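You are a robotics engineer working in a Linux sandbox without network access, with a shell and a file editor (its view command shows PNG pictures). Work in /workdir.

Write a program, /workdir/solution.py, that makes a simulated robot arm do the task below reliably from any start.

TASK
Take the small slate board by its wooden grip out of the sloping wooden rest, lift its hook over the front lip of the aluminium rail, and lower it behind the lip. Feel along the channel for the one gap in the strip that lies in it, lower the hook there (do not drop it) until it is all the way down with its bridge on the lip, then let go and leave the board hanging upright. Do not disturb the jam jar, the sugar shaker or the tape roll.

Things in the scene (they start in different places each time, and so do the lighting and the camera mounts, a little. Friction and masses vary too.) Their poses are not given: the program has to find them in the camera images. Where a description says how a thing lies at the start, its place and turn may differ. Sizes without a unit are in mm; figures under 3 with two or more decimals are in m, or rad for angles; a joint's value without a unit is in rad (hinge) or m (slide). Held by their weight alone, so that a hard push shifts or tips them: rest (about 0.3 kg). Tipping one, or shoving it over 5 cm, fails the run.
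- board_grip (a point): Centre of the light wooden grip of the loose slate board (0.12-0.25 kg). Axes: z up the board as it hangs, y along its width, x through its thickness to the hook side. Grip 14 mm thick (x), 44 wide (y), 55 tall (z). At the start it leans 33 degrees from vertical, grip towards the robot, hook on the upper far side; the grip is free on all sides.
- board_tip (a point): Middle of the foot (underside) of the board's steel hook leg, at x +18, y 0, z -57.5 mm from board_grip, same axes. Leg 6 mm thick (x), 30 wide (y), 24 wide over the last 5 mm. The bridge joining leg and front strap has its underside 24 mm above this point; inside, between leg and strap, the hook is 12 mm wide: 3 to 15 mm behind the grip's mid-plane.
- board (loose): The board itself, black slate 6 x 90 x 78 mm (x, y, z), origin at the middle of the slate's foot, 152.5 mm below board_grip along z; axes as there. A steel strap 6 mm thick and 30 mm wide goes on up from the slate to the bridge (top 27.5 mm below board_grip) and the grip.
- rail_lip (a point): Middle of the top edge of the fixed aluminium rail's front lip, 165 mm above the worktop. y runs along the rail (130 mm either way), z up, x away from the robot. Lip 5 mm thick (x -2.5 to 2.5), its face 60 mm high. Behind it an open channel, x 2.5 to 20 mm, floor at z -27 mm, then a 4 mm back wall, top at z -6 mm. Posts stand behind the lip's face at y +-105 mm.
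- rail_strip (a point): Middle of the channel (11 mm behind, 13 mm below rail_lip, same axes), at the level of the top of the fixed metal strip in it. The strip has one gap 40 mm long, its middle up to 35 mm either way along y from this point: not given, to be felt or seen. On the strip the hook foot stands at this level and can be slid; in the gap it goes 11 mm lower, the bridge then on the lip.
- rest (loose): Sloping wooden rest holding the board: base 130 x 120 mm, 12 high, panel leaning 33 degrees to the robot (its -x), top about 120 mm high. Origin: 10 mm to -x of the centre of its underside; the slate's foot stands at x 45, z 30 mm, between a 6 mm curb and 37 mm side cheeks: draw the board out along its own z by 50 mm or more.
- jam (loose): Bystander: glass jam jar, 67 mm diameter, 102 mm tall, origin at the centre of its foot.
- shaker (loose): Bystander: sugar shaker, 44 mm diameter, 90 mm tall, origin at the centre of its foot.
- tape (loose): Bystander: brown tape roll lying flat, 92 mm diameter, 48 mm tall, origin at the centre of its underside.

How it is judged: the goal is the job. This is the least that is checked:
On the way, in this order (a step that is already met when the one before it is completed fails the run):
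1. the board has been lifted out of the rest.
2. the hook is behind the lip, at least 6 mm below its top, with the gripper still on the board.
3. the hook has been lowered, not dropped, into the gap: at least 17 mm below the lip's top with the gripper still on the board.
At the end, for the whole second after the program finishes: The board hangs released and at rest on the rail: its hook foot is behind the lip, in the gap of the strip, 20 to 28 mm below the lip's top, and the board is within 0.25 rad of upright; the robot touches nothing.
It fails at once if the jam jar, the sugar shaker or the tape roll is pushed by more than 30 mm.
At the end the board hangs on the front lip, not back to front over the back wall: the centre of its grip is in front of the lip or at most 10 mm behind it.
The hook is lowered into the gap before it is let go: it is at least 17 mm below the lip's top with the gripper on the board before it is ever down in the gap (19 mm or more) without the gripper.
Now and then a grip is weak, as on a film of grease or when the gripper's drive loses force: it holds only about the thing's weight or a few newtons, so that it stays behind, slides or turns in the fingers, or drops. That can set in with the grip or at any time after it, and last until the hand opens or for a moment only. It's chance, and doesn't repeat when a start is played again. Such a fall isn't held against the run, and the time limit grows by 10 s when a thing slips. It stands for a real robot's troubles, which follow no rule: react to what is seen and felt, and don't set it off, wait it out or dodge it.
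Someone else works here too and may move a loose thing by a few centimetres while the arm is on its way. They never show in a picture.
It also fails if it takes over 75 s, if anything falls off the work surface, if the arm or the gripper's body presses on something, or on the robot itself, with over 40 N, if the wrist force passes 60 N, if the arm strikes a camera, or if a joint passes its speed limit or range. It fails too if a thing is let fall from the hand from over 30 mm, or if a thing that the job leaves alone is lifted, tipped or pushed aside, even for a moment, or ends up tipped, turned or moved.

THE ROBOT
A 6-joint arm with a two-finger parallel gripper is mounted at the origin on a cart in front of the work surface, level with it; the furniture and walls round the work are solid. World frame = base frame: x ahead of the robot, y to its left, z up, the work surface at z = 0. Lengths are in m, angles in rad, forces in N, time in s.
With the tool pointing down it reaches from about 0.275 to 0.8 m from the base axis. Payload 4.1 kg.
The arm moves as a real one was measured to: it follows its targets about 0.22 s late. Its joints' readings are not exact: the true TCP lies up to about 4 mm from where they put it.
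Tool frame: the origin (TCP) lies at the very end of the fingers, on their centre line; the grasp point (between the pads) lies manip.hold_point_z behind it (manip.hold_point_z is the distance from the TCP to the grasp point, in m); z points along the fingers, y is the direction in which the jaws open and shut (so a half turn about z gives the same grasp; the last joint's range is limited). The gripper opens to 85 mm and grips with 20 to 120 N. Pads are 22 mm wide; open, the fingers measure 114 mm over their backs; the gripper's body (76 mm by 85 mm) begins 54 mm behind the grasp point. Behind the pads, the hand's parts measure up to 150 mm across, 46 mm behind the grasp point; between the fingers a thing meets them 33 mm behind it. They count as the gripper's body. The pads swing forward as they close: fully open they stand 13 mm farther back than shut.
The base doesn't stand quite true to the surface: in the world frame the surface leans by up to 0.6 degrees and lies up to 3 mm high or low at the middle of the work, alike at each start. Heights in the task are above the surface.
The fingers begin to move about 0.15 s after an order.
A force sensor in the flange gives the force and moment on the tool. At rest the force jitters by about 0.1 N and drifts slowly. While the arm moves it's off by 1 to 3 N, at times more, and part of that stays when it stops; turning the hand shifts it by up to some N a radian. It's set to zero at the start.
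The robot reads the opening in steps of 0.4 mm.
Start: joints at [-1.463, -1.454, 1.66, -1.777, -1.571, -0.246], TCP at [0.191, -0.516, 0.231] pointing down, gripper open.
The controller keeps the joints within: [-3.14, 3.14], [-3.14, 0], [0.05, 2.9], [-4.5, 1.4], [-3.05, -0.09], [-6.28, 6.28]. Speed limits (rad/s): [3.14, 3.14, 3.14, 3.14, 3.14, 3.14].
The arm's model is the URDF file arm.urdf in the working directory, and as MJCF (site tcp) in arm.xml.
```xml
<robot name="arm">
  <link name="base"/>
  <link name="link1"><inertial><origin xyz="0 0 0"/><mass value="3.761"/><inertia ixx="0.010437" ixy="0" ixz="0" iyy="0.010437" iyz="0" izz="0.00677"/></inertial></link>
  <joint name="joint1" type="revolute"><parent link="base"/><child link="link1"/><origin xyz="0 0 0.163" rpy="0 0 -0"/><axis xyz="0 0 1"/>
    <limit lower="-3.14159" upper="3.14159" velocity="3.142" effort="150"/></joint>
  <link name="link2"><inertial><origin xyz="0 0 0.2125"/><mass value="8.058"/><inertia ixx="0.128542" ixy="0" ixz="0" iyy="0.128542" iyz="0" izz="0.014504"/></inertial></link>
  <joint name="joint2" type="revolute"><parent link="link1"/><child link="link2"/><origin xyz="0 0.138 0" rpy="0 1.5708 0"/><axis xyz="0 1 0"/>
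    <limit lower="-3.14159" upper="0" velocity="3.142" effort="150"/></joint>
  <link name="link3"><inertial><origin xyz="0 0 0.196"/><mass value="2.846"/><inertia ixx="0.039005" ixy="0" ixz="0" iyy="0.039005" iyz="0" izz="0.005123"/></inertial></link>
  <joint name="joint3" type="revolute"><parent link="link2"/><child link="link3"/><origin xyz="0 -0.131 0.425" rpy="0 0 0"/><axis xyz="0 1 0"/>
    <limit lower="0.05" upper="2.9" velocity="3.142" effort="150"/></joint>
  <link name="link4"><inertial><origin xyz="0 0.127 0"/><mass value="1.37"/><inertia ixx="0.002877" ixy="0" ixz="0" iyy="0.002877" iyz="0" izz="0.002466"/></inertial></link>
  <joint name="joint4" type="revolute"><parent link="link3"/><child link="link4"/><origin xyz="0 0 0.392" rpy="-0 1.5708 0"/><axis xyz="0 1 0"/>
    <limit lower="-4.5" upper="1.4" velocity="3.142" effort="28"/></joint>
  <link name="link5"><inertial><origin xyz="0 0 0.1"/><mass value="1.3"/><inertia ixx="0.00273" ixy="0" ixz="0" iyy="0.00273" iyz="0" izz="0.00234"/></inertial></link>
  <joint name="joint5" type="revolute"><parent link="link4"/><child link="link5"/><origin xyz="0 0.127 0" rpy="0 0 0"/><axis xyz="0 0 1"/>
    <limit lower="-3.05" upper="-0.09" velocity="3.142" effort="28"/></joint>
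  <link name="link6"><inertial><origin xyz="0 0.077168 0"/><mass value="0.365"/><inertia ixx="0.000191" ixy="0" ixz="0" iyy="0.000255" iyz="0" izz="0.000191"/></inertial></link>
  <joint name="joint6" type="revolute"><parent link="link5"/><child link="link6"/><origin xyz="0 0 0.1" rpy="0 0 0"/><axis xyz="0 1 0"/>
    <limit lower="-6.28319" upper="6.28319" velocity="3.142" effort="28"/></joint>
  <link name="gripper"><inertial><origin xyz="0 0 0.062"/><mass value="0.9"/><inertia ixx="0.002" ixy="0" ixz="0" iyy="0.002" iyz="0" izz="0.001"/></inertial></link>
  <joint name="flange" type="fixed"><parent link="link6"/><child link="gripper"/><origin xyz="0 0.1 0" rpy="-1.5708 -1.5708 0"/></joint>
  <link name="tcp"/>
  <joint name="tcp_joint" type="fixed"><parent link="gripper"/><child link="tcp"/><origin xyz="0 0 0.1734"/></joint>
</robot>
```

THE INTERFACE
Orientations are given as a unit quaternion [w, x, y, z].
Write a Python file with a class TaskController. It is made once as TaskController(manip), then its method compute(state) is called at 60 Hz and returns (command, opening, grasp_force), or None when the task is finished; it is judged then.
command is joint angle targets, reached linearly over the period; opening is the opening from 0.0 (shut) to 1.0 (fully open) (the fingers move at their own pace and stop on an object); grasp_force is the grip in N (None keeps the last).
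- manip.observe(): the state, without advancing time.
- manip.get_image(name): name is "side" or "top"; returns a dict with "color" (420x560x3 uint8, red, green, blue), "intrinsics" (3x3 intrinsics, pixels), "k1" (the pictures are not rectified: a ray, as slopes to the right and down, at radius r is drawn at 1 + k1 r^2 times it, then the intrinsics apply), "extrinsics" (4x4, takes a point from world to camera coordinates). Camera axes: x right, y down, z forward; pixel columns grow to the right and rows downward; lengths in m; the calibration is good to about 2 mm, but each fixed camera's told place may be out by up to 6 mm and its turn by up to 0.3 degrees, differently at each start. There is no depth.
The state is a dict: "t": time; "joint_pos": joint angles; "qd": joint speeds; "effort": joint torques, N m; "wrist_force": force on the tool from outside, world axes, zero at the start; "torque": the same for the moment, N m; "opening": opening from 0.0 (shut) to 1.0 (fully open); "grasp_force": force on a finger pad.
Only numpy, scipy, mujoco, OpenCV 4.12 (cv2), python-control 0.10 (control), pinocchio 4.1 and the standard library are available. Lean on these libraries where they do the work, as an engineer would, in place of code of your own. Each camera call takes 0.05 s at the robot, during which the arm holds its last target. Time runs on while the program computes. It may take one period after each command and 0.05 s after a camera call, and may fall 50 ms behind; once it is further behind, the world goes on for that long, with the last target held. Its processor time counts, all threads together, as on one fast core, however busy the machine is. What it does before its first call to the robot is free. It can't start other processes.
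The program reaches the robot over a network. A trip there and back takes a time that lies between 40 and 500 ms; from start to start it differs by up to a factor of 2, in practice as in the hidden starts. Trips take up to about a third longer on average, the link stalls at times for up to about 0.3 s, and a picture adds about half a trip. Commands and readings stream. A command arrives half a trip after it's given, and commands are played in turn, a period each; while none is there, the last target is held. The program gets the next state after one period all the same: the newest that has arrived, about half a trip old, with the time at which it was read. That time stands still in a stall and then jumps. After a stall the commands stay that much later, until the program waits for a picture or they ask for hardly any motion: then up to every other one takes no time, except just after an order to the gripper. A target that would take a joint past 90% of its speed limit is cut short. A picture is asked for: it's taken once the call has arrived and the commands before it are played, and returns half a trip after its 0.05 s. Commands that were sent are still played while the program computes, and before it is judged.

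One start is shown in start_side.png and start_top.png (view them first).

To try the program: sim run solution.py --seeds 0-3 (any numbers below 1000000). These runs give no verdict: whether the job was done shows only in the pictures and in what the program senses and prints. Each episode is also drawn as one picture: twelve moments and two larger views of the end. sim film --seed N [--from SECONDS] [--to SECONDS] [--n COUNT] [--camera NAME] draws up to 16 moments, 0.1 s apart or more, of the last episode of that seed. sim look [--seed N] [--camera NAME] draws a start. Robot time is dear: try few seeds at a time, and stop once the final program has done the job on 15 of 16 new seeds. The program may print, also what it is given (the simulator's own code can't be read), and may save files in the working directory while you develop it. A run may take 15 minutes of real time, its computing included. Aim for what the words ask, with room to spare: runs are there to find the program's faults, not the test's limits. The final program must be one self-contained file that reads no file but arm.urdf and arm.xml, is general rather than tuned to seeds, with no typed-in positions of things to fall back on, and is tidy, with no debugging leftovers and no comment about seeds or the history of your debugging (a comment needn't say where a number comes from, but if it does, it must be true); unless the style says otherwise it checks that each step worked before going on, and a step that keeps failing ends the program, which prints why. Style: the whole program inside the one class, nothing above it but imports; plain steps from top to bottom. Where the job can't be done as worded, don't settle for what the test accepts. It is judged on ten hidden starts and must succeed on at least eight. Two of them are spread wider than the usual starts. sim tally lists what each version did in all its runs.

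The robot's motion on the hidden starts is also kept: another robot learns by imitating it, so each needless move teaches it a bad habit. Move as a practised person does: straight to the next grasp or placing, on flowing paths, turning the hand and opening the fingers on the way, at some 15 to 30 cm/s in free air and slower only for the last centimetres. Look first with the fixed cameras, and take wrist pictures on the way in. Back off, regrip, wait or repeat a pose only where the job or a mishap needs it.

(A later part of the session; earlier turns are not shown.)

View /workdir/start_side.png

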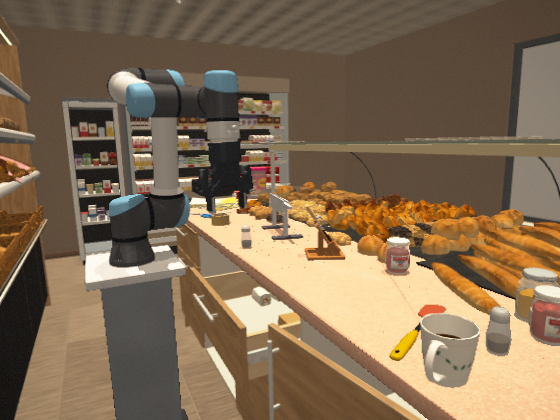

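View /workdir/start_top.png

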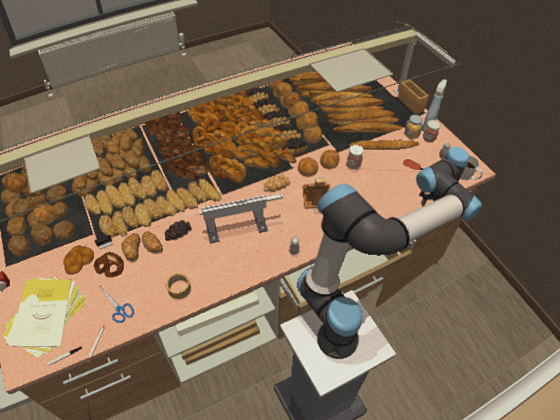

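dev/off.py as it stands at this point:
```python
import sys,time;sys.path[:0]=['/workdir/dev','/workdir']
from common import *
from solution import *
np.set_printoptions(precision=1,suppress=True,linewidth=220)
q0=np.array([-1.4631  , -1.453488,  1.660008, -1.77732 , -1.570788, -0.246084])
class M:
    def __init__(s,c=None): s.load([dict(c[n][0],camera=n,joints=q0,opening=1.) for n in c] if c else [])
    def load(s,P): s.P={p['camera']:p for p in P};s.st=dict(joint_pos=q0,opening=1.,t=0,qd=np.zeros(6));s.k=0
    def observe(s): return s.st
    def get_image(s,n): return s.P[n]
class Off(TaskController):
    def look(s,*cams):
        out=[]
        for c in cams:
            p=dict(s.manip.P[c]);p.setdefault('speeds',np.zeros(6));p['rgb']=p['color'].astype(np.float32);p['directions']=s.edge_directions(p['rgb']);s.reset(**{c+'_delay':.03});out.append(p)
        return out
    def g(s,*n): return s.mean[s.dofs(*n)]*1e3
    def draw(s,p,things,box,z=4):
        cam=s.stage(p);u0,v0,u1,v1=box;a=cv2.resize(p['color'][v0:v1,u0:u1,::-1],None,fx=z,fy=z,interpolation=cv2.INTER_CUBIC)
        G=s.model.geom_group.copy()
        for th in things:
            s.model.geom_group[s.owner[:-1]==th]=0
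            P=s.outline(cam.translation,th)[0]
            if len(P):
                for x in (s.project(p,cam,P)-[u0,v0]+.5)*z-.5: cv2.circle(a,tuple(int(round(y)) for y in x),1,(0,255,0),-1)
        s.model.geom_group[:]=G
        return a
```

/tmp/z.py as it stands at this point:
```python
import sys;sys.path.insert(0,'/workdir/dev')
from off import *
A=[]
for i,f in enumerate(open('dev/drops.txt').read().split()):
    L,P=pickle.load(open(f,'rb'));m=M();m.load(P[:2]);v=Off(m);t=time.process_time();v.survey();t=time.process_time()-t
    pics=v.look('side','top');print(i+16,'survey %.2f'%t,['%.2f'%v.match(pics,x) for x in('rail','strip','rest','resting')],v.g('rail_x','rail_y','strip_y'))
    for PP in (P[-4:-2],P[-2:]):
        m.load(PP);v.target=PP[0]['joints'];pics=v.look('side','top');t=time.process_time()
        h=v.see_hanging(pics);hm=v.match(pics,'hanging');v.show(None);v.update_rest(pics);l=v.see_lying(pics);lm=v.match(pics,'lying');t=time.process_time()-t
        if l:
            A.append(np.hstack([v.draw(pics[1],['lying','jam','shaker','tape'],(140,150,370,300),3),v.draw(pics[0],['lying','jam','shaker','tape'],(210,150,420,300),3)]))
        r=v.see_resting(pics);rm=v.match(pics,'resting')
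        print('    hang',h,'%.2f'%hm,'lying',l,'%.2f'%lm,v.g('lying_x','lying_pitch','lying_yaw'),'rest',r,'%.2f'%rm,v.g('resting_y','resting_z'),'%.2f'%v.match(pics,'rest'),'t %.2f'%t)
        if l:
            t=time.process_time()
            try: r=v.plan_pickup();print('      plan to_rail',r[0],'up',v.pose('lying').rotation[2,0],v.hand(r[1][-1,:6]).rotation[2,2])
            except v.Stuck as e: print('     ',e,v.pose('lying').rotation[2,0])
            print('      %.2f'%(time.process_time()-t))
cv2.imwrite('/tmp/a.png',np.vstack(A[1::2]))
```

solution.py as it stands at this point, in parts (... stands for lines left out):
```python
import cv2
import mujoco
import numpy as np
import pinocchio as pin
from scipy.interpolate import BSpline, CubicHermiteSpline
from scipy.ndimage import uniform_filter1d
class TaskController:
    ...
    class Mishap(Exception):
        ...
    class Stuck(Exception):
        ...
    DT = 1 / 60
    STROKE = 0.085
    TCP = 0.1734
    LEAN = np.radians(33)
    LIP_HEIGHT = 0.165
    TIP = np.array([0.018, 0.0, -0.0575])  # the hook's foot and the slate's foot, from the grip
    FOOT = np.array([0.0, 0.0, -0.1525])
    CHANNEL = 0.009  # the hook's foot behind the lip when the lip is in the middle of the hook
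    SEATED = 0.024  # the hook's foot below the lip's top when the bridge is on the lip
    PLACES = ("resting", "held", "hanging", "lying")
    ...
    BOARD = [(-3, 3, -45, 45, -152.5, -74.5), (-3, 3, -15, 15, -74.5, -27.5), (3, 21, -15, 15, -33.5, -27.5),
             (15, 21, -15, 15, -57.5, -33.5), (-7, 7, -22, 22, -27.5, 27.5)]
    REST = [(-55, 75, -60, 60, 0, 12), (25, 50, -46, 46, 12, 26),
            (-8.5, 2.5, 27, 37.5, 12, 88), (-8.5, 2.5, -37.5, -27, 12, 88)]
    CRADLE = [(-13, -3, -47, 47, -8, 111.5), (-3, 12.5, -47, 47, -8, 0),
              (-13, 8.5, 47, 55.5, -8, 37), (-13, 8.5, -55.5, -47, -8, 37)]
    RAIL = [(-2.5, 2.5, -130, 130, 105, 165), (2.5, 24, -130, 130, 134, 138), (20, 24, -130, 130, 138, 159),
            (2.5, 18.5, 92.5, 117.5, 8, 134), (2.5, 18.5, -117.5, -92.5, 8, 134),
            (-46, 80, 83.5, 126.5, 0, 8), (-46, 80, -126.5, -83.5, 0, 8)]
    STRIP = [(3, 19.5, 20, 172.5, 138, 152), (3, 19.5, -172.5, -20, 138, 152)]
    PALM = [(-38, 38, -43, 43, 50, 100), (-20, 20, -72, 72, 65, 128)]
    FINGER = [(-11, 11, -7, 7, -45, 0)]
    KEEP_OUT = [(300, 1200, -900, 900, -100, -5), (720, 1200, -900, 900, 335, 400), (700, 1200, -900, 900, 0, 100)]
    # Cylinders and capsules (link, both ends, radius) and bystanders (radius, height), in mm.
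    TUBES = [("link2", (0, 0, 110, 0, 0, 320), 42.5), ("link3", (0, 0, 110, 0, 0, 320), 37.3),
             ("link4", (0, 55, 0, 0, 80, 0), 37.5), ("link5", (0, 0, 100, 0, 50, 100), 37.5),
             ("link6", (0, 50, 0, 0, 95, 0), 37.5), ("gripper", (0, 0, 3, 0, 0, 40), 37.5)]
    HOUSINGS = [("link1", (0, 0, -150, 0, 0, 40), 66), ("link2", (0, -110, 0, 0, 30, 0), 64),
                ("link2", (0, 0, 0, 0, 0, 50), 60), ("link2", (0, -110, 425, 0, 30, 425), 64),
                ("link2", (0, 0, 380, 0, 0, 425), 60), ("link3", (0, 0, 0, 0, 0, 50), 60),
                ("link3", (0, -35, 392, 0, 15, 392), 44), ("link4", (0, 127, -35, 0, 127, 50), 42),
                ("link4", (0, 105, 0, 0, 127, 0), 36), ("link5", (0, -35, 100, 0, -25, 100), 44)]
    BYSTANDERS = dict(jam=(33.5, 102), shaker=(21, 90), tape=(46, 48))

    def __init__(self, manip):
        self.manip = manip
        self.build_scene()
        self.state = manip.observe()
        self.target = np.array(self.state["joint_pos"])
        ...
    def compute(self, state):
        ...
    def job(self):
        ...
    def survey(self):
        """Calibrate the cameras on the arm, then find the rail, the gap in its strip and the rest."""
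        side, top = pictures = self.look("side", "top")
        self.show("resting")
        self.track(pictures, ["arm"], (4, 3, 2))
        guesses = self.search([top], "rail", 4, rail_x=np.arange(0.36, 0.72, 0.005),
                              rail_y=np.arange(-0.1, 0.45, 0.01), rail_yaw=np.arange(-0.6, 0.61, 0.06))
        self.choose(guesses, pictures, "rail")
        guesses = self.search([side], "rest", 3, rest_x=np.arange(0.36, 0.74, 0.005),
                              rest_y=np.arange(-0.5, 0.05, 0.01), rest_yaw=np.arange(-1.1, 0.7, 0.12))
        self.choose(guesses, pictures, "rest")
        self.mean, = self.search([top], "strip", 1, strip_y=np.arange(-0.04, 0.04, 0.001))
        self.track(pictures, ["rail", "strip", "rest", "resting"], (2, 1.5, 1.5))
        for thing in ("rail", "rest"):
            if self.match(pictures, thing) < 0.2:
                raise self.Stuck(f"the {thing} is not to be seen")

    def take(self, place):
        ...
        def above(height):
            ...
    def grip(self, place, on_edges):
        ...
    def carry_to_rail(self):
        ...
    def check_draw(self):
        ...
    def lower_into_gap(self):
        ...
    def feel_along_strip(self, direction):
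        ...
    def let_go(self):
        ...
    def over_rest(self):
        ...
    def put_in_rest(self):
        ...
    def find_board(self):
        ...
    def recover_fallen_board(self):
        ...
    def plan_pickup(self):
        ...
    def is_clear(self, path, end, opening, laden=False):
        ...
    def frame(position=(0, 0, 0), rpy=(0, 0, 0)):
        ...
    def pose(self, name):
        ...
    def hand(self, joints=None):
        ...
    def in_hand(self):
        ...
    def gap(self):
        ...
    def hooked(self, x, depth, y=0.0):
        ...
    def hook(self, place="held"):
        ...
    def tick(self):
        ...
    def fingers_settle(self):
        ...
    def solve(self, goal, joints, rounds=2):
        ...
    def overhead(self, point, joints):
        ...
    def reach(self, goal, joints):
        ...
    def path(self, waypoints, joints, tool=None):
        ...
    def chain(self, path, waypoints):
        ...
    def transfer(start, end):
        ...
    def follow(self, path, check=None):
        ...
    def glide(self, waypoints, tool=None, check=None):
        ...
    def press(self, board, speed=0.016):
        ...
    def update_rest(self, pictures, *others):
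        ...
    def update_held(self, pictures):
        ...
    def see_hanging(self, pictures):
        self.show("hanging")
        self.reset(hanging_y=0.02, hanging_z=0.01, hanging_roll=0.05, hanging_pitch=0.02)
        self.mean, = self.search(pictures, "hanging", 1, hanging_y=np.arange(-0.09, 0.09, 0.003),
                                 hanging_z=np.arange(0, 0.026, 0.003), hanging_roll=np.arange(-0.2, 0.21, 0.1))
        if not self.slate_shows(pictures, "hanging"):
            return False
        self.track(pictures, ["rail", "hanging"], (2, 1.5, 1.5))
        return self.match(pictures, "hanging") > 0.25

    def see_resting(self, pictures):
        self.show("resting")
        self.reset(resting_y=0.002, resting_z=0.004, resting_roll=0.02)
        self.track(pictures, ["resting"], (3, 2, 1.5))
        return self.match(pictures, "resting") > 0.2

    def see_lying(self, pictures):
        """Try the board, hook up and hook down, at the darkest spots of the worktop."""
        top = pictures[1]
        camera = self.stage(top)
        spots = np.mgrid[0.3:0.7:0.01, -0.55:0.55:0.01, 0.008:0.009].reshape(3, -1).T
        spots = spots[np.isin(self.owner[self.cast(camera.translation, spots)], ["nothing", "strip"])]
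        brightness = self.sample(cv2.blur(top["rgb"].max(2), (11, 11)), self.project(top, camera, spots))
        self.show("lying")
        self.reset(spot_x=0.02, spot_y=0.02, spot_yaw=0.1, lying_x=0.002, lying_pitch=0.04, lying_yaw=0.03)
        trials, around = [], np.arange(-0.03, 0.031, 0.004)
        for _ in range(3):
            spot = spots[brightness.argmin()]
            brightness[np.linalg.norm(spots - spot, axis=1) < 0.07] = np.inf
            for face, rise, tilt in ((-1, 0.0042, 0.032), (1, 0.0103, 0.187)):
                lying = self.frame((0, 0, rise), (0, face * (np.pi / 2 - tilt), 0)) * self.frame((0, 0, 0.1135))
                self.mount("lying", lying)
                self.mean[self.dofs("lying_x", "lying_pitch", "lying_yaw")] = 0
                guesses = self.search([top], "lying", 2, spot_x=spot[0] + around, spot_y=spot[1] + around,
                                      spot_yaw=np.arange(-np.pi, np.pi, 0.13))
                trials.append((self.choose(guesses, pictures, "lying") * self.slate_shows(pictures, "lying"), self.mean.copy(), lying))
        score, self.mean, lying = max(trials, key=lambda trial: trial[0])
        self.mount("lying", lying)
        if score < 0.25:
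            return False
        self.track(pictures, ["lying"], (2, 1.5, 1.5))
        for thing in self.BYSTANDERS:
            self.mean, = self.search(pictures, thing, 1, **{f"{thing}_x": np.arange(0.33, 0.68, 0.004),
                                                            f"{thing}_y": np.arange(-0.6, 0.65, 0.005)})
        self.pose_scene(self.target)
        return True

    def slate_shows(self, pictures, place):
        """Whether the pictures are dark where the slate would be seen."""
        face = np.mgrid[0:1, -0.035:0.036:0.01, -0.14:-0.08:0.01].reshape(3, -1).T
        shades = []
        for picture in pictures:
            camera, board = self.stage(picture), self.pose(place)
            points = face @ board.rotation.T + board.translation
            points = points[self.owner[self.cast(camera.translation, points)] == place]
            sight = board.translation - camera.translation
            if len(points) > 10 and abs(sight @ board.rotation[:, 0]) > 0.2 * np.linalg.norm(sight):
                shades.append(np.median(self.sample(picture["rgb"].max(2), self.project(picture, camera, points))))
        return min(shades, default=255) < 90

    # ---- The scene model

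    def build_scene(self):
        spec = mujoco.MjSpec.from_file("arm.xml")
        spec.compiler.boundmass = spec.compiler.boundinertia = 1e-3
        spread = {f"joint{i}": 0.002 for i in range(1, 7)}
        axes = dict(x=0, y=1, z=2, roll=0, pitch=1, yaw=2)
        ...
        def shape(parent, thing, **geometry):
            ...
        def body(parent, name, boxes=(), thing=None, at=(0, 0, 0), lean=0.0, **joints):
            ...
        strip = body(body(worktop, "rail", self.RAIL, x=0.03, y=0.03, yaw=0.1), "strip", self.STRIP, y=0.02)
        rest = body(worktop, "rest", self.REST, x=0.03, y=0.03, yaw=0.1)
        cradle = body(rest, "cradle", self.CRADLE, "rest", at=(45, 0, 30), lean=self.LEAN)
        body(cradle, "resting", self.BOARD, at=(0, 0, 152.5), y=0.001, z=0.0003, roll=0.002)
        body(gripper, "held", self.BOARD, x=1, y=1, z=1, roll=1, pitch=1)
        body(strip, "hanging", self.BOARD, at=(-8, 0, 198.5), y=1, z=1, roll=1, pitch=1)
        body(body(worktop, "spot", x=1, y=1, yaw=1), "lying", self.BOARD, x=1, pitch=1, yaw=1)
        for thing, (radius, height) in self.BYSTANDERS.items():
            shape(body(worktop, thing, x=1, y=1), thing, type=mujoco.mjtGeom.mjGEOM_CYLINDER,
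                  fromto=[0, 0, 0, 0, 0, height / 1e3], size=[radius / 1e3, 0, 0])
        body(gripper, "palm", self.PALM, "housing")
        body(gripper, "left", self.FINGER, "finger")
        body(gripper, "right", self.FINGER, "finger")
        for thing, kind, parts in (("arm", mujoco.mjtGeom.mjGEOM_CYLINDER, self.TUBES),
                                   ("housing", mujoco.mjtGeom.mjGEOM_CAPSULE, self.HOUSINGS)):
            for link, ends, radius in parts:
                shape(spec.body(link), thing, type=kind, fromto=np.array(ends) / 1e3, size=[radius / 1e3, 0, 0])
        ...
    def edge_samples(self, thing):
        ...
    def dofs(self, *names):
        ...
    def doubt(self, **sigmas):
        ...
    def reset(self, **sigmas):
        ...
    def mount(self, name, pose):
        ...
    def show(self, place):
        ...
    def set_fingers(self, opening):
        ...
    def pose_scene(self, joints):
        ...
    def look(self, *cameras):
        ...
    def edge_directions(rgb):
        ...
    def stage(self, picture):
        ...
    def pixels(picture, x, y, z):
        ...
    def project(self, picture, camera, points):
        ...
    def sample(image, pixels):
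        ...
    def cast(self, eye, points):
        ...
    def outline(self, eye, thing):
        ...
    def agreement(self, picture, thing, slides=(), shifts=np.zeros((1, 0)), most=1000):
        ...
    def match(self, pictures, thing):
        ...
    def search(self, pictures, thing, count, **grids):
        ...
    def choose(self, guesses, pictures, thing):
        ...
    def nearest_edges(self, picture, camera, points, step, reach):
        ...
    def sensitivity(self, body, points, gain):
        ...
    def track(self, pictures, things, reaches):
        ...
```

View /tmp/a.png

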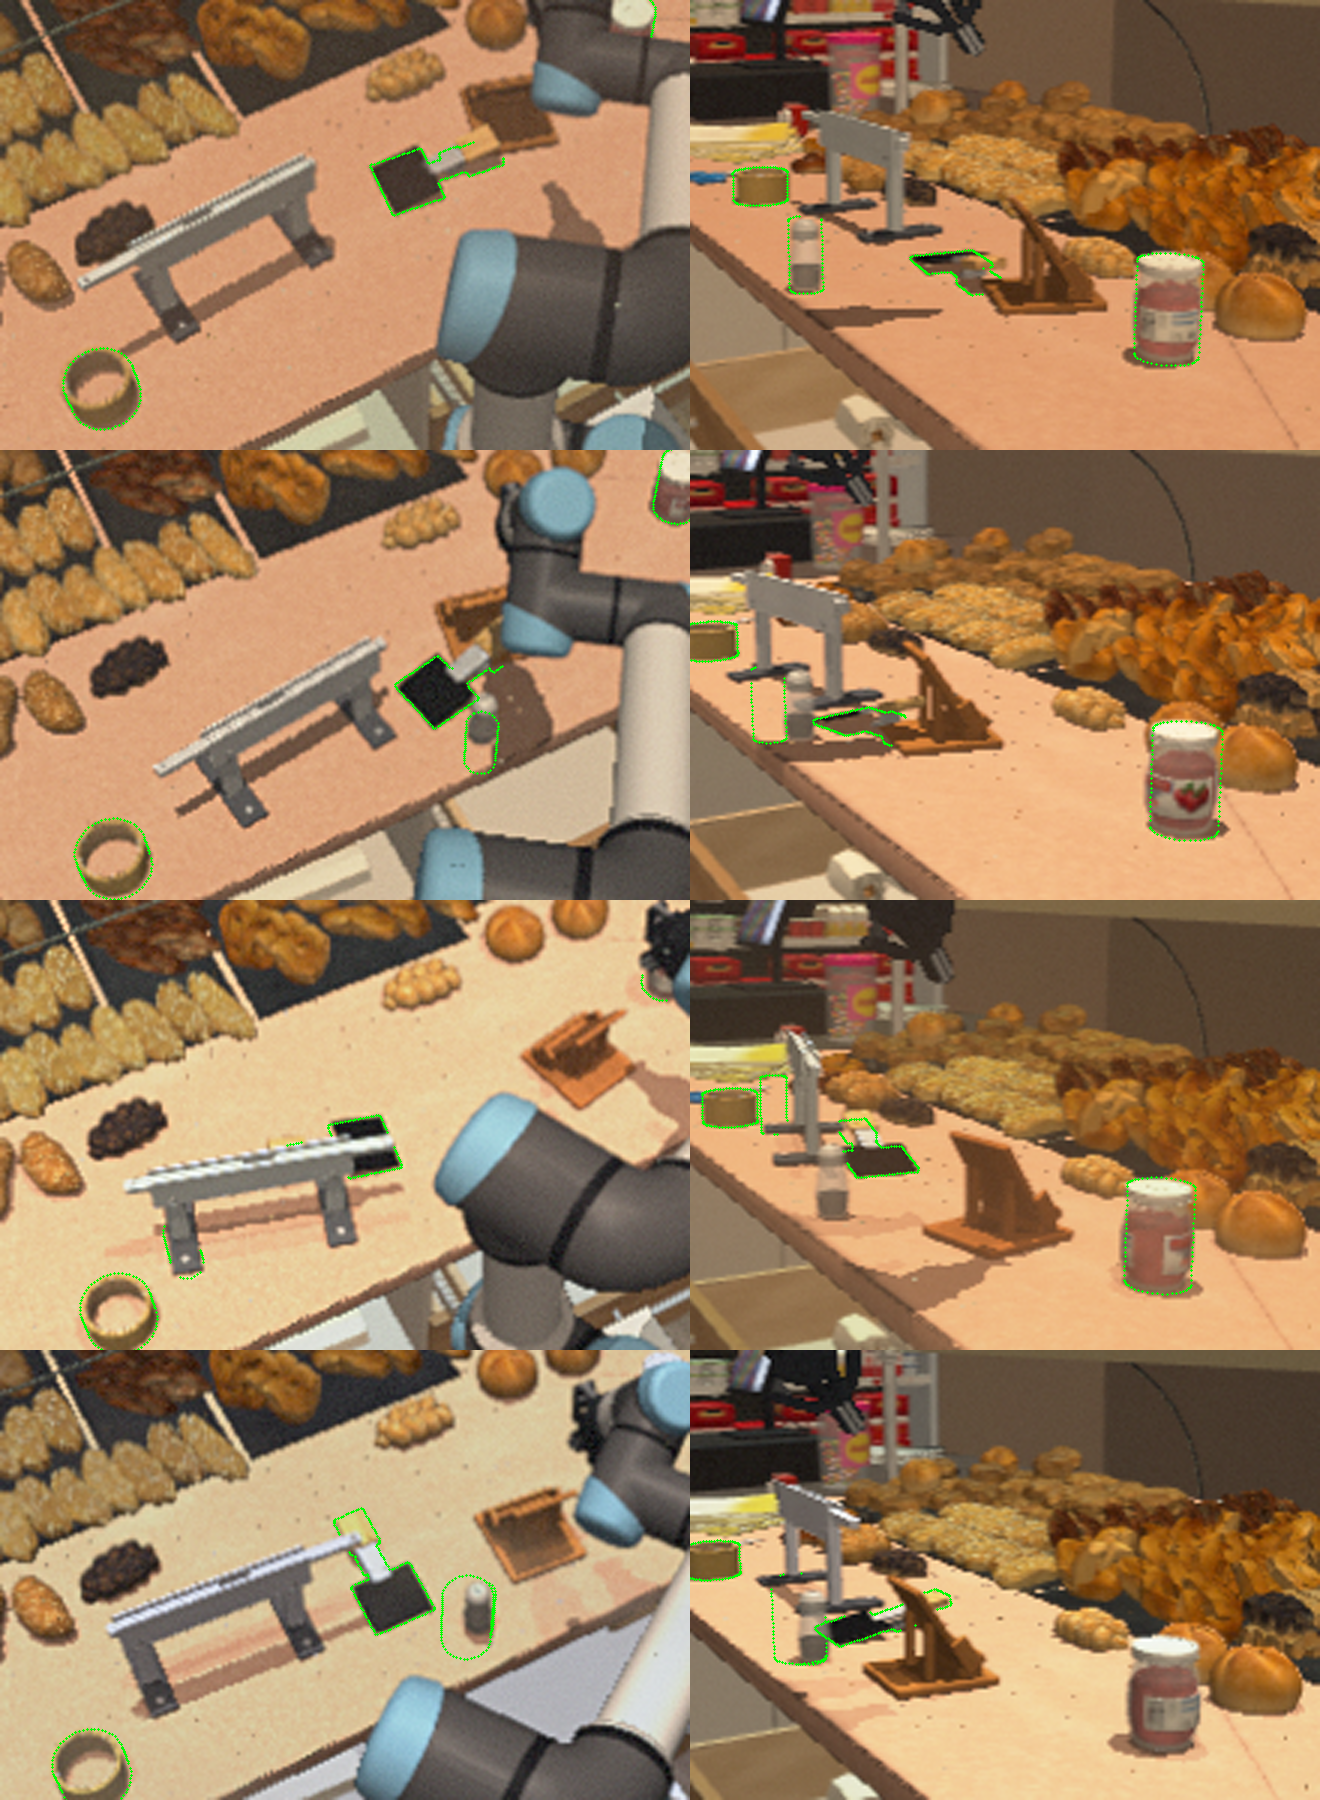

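```bash
cd /workdir; python3 - <<'E'
s=open('solution.py').read()
a=s.index('    def slate_shows(');b=s.index('    # ---- The scene model')
s=s[:a]+'''    def colours(self, pictures, place):
        """The shares of the slate, the steel and the grip that have their colours in the pictures."""
        geom, local = self.samples[place][:, 0].astype(int), self.samples[place][:, 5:]
        parts, rgb = [], []
        for picture in pictures:
            camera = self.stage(picture)
            points = self.data.geom_xpos[geom] + 0.6 * local @ self.pose(place).rotation.T
            hits = self.cast(camera.translation, points)
            visible = self.owner[hits] == place
            parts.append(hits[visible] - geom[0])
            rgb.append(self.sample(picture["rgb"], self.project(picture, camera, points))[visible])
        parts, rgb = np.concatenate(parts), np.vstack(rgb)
        value = rgb.max(1)
        grey = rgb.min(1) > 0.7 * value
        tests = ((parts == 0, value < 90), ((parts > 0) & (parts < 4), grey & (value > 70)), (parts == 4, ~grey & (value > 140)))
        return np.array([np.sum(part & right) / max(np.sum(part), 20) for part, right in tests])

'''+s[b:]
s=s.replace('''        if not self.slate_shows(pictures, "hanging"):
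            return False
        self.track(pictures, ["rail", "hanging"], (2, 1.5, 1.5))
        return self.match(pictures, "hanging") > 0.25''','''        self.track(pictures, ["hanging"], (2, 1.5, 1.5))
        return self.match(pictures, "hanging") > 0.2 and self.colours(pictures, "hanging")[0] > 0.5''')
s=s.replace('''        return self.match(pictures, "resting") > 0.2''','''        return self.match(pictures, "resting") + self.colours(pictures, "resting")[1] > 0.45''')
s=s.replace('''                trials.append((self.choose(guesses, pictures, "lying") * self.slate_shows(pictures, "lying"), self.mean.copy(), lying))
''','''                for guess in guesses:
                    match = self.choose([guess], pictures, "lying")
                    slate, steel, grip = self.colours(pictures, "lying")
                    trials.append((match + slate * (1 + steel + grip) / 3, self.mean, lying))
''')
s=s.replace("if score < 0.25:","if score < 0.95:")
s=s.replace("BYSTANDERS = dict(jam=(33.5, 102), shaker=(21, 90), tape=(46, 48))","BYSTANDERS = dict(jam=[(33.5, 0, 80), (31, 80, 102)], shaker=[(21, 0, 42), (18.5, 42, 66), (16.5, 66, 87)], tape=[(46, 0, 48)])")
s=s.replace("bystanders (radius, height)","bystanders' cylinders (radius, z from, to)")
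s=s.replace('''        for thing, (radius, height) in self.BYSTANDERS.items():
            shape(body(worktop, thing, x=1, y=1), thing, type=mujoco.mjtGeom.mjGEOM_CYLINDER,
                  fromto=[0, 0, 0, 0, 0, height / 1e3], size=[radius / 1e3, 0, 0])
''','''        for thing, parts in self.BYSTANDERS.items():
            bystander = body(worktop, thing, x=1, y=1)
            for radius, low, high in np.array(parts) / 1e3:
                shape(bystander, thing, type=mujoco.mjtGeom.mjGEOM_CYLINDER, fromto=[0, 0, low, 0, 0, high], size=[radius, 0, 0])
''')
s=s.replace('''        side, top = pictures = self.look("side", "top")''','''        side, top = self.first_pictures = pictures = self.look("side", "top")''')
s=s.replace('''self.search(pictures, thing, 1, **{f"{thing}_x": np.arange(0.33, 0.68, 0.004),
                                                            f"{thing}_y": np.arange(-0.6, 0.65, 0.005)})''','''self.search(pictures + self.first_pictures, thing, 1, **{
                f"{thing}_x": np.arange(0.33, 0.68, 0.004), f"{thing}_y": np.arange(-0.6, 0.65, 0.008)})''')
open('solution.py','w').write(s)
E
cat > /tmp/z.py <<'E'
import sys;sys.path.insert(0,'/workdir/dev')
from off import *
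import collections
A=[]
class O(Off):
    def is_clear(s,path,end,opening,laden=False):
        r=super().is_clear(path,end,opening,laden)
        if not r:
            low,high=s.model.jnt_range[:6].T
            c=[(tuple(s.owner[p]),tuple(s.model.body(s.model.body_parentid[s.model.geom_bodyid[g]]).name for g in p)) for p in s.data.contact.geom]
            c=[x[1] for x in c if 'held' not in x[0] and set(x[0])!={'finger','keep_out'} or 'held' in x[0] and laden]
            why='ik' if not s.hand(path[-1,:6]).isApprox(end,1e-3) else 'lim' if np.any((path[:,:6]<low+.05)|(path[:,:6]>high-.05)) else '-'.join(c[0])
            s.why.append(('L:' if laden else 'F:' if len(path)<20 else 'A:')+why)
        return r
for i,f in enumerate(open('dev/drops.txt').read().split()):
    L,P=pickle.load(open(f,'rb'));m=M();m.load(P[:2]);v=O(m);v.survey()
    pics=v.look('side','top');print(i+16,v.colours(pics,'resting')*100)
    for k,PP in enumerate((P[-4:-2],P[-2:])):
        m.load(PP);v.target=PP[0]['joints'];pics=v.look('side','top');t=time.process_time()
        h=v.see_hanging(pics);v.show(None);v.update_rest(pics);l=v.see_lying(pics);lm=v.match(pics,'lying');lc=v.colours(pics,'lying');t=time.process_time()-t
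        if l and k:
            A.append(np.hstack([v.draw(pics[1],['lying','jam','shaker','tape'],(140,150,370,300),3),v.draw(pics[0],['lying','jam','shaker','tape'],(210,150,420,300),3)]))
        r=v.see_resting(pics);rm=v.match(pics,'resting')
        print('    hang',h,'lying',l,'%.2f'%lm,lc*100,'%.2f'%(lm+lc[0]*(1+lc[1]+lc[2])/3),'up %.1f'%v.pose('lying').rotation[2,0],'| rest',r,'%.2f'%rm,v.colours(pics,'resting')*100,'t %.2f'%t)
        if l and k:
            v.why=[]
            try: r=v.plan_pickup();print('      plan to_rail',r[0],v.hand(r[1][-1,:6]).rotation[2,2])
            except v.Stuck as e: print('     ',e)
            print(v.why[:14],v.pose('lying').translation*1e3,v.pose('lying').rotation[:,2])
cv2.imwrite('/tmp/a.png',np.vstack(A))
E
OMP_NUM_THREADS=1 python3 /tmp/z.py
```

View /tmp/a.png

```text
16 [97.5 61.6 51.2]
    hang False lying False 0.26 [ 1.6 51.3  0. ] 0.26 up 1.0 | rest True 0.21 [99.2 71.5 52.4] t 0.99
    hang False lying False 0.02 [  2.3   0.7 100. ] 0.03 up 1.0 | rest True 0.21 [99.1 72.  50.8] t 0.99
17 [97.2 61.1 56.3]
    hang False lying True 0.48 [92.2 95.5 78.7] 1.32 up -1.0 | rest False 0.03 [  0.   0. 100.] t 1.56
    hang False lying True 0.48 [91.9 97.4 78.7] 1.33 up -1.0 | rest False 0.06 [ 0.   0.  99.7] t 1.36
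      the fallen board lies where the hand cannot get at it safely
['A:left-cradle', 'A:right-cradle', 'A:left-cradle', 'A:right-cradle', 'A:palm-cradle', 'A:palm-cradle', 'A:left-cradle', 'A:right-cradle', 'A:palm-cradle', 'A:palm-cradle', 'A:palm-cradle', 'A:palm-cradle', 'A:palm-cradle', 'A:palm-cradle'] [ 580.5 -161.3   30.1] [-0.1 -1.   0.2]
18 [62.6 78.  43. ]
    hang False lying True 0.22 [64.2  7.9 94.3] 0.65 up 1.0 | rest False 0.16 [ 0.   0.  88.5] t 1.49
    hang False lying True 0.46 [70.6 67.7 50.4] 0.97 up -1.0 | rest False 0.17 [ 0.   0.  88.3] t 1.48
      the fallen board lies where the hand cannot get at it safely
['A:palm-cradle', 'A:palm-cradle', 'A:palm-cradle', 'A:palm-cradle', 'A:palm-cradle', 'A:palm-cradle', 'A:palm-cradle', 'A:palm-cradle', 'A:left-cradle', 'A:right-cradle', 'A:left-cradle', 'A:right-cradle', 'A:left-cradle', 'A:right-cradle'] [ 502.6 -131.9   30.3] [ 0.2 -1.   0.2]
19 [58.7 89.  31.8]
    hang False lying False 0.04 [ 0.3 14.6  0. ] 0.04 up -1.0 | rest False 0.21 [ 0.   0.  82.1] t 0.99
    hang False lying False 0.18 [ 0.  14.6 89.1] 0.18 up -1.0 | rest False 0.22 [ 0.   0.  55.7] t 0.95
20 [83.1 98.1 80.9]
    hang False lying False 0.01 [13.6 18.4 83.6] 0.10 up -1.0 | rest True 0.25 [84.9 97.  50.8] t 0.92
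    hang False lying False 0.07 [ 0.   0.  82.5] 0.07 up -1.0 | rest True 0.27 [85.6 97.  54.8] t 0.92
21 [85.7 80.7 49.3]
    hang False lying False 0.22 [ 2.1 82.4 12.3] 0.24 up -1.0 | rest True 0.23 [84.8 73.1 55.2] t 0.77
    hang False lying False 0.21 [ 3.5 81.4 16.4] 0.23 up -1.0 | rest True 0.24 [84.6 76.4 57.7] t 0.85
22 [ 0.  75.7 19.7]
    hang False lying True 0.37 [97.4 70.5 75.7] 1.16 up -1.0 | rest False 0.23 [ 0.   0.6 70.4] t 1.21
    hang False lying True 0.42 [96.  75.5 75.7] 1.23 up -1.0 | rest False 0.23 [ 0.   0.  68.6] t 1.34
      the fallen board lies where the hand cannot get at it safely
['A:palm-rail', 'A:palm-rail', 'A:palm-rail', 'A:palm-rail', 'A:palm-rail', 'A:palm-rail', 'A:palm-rail', 'A:palm-rail', 'A:palm-rail', 'A:palm-rail', 'A:palm-rail', 'A:palm-rail', 'A:palm-rail', 'A:palm-rail'] [554.4 173.6  29.4] [0.1 1.  0.2]
23 [100.   74.7  66.1]
    hang False lying False 0.09 [11.2 11.2 98.2] 0.17 up 1.0 | rest True 0.20 [100.   65.9 100. ] t 0.87
    hang False lying False 0.12 [83.6  0.  70. ] 0.59 up -1.0 | rest True 0.19 [100.   65.4  99.1] t 0.68
24 [74.5 83.2 23.4]
    hang False lying True 0.48 [100.   99.7  89.7] 1.45 up -1.0 | rest False 0.12 [ 0.   0.  32.5] t 1.37
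    hang False lying True 0.46 [100.   99.7  94.2] 1.44 up -1.0 | rest False 0.10 [ 0.  20.1 61.5] t 1.16
      the fallen board lies where the hand cannot get at it safely
['A:palm-keep_out', 'A:palm-keep_out', 'A:gripper-keep_out', 'A:palm-keep_out', 'A:lim', 'A:lim', 'A:link6-keep_out', 'A:link6-keep_out', 'L:held-strip', 'L:held-strip', 'L:held-strip', 'L:held-strip', 'L:lim', 'L:lim'] [613.1  28.5  28.4] [ 1.  -0.   0.2]
25 [31.9 63.1 54.6]
    hang False lying False -0.01 [25.9  0.9 51.6] 0.12 up 1.0 | rest False 0.11 [ 0.  0. 69.] t 0.71
    hang False lying False 0.01 [23.   1.3 48.9] 0.13 up 1.0 | rest False 0.19 [ 0.  0. 69.] t 0.79
26 [ 0.  97.5 14.1]
    hang False lying False 0.04 [ 4.7  0.2 91.2] 0.07 up 1.0 | rest True 0.35 [ 92.7 100.   24.6] t 0.71
    hang False lying False 0.22 [0.  3.1 1.3] 0.22 up 1.0 | rest True 0.36 [ 94.2 100.   28.1] t 0.76
27 [94.4 82.3 53. ]
    hang False lying False 0.08 [37.8  0.  51. ] 0.27 up 1.0 | rest False 0.07 [ 0.   0.7 79.5] t 0.74
    hang False lying False 0.17 [70.5  0.  94.8] 0.63 up 1.0 | rest False 0.08 [ 0.   0.4 66. ] t 0.99
```

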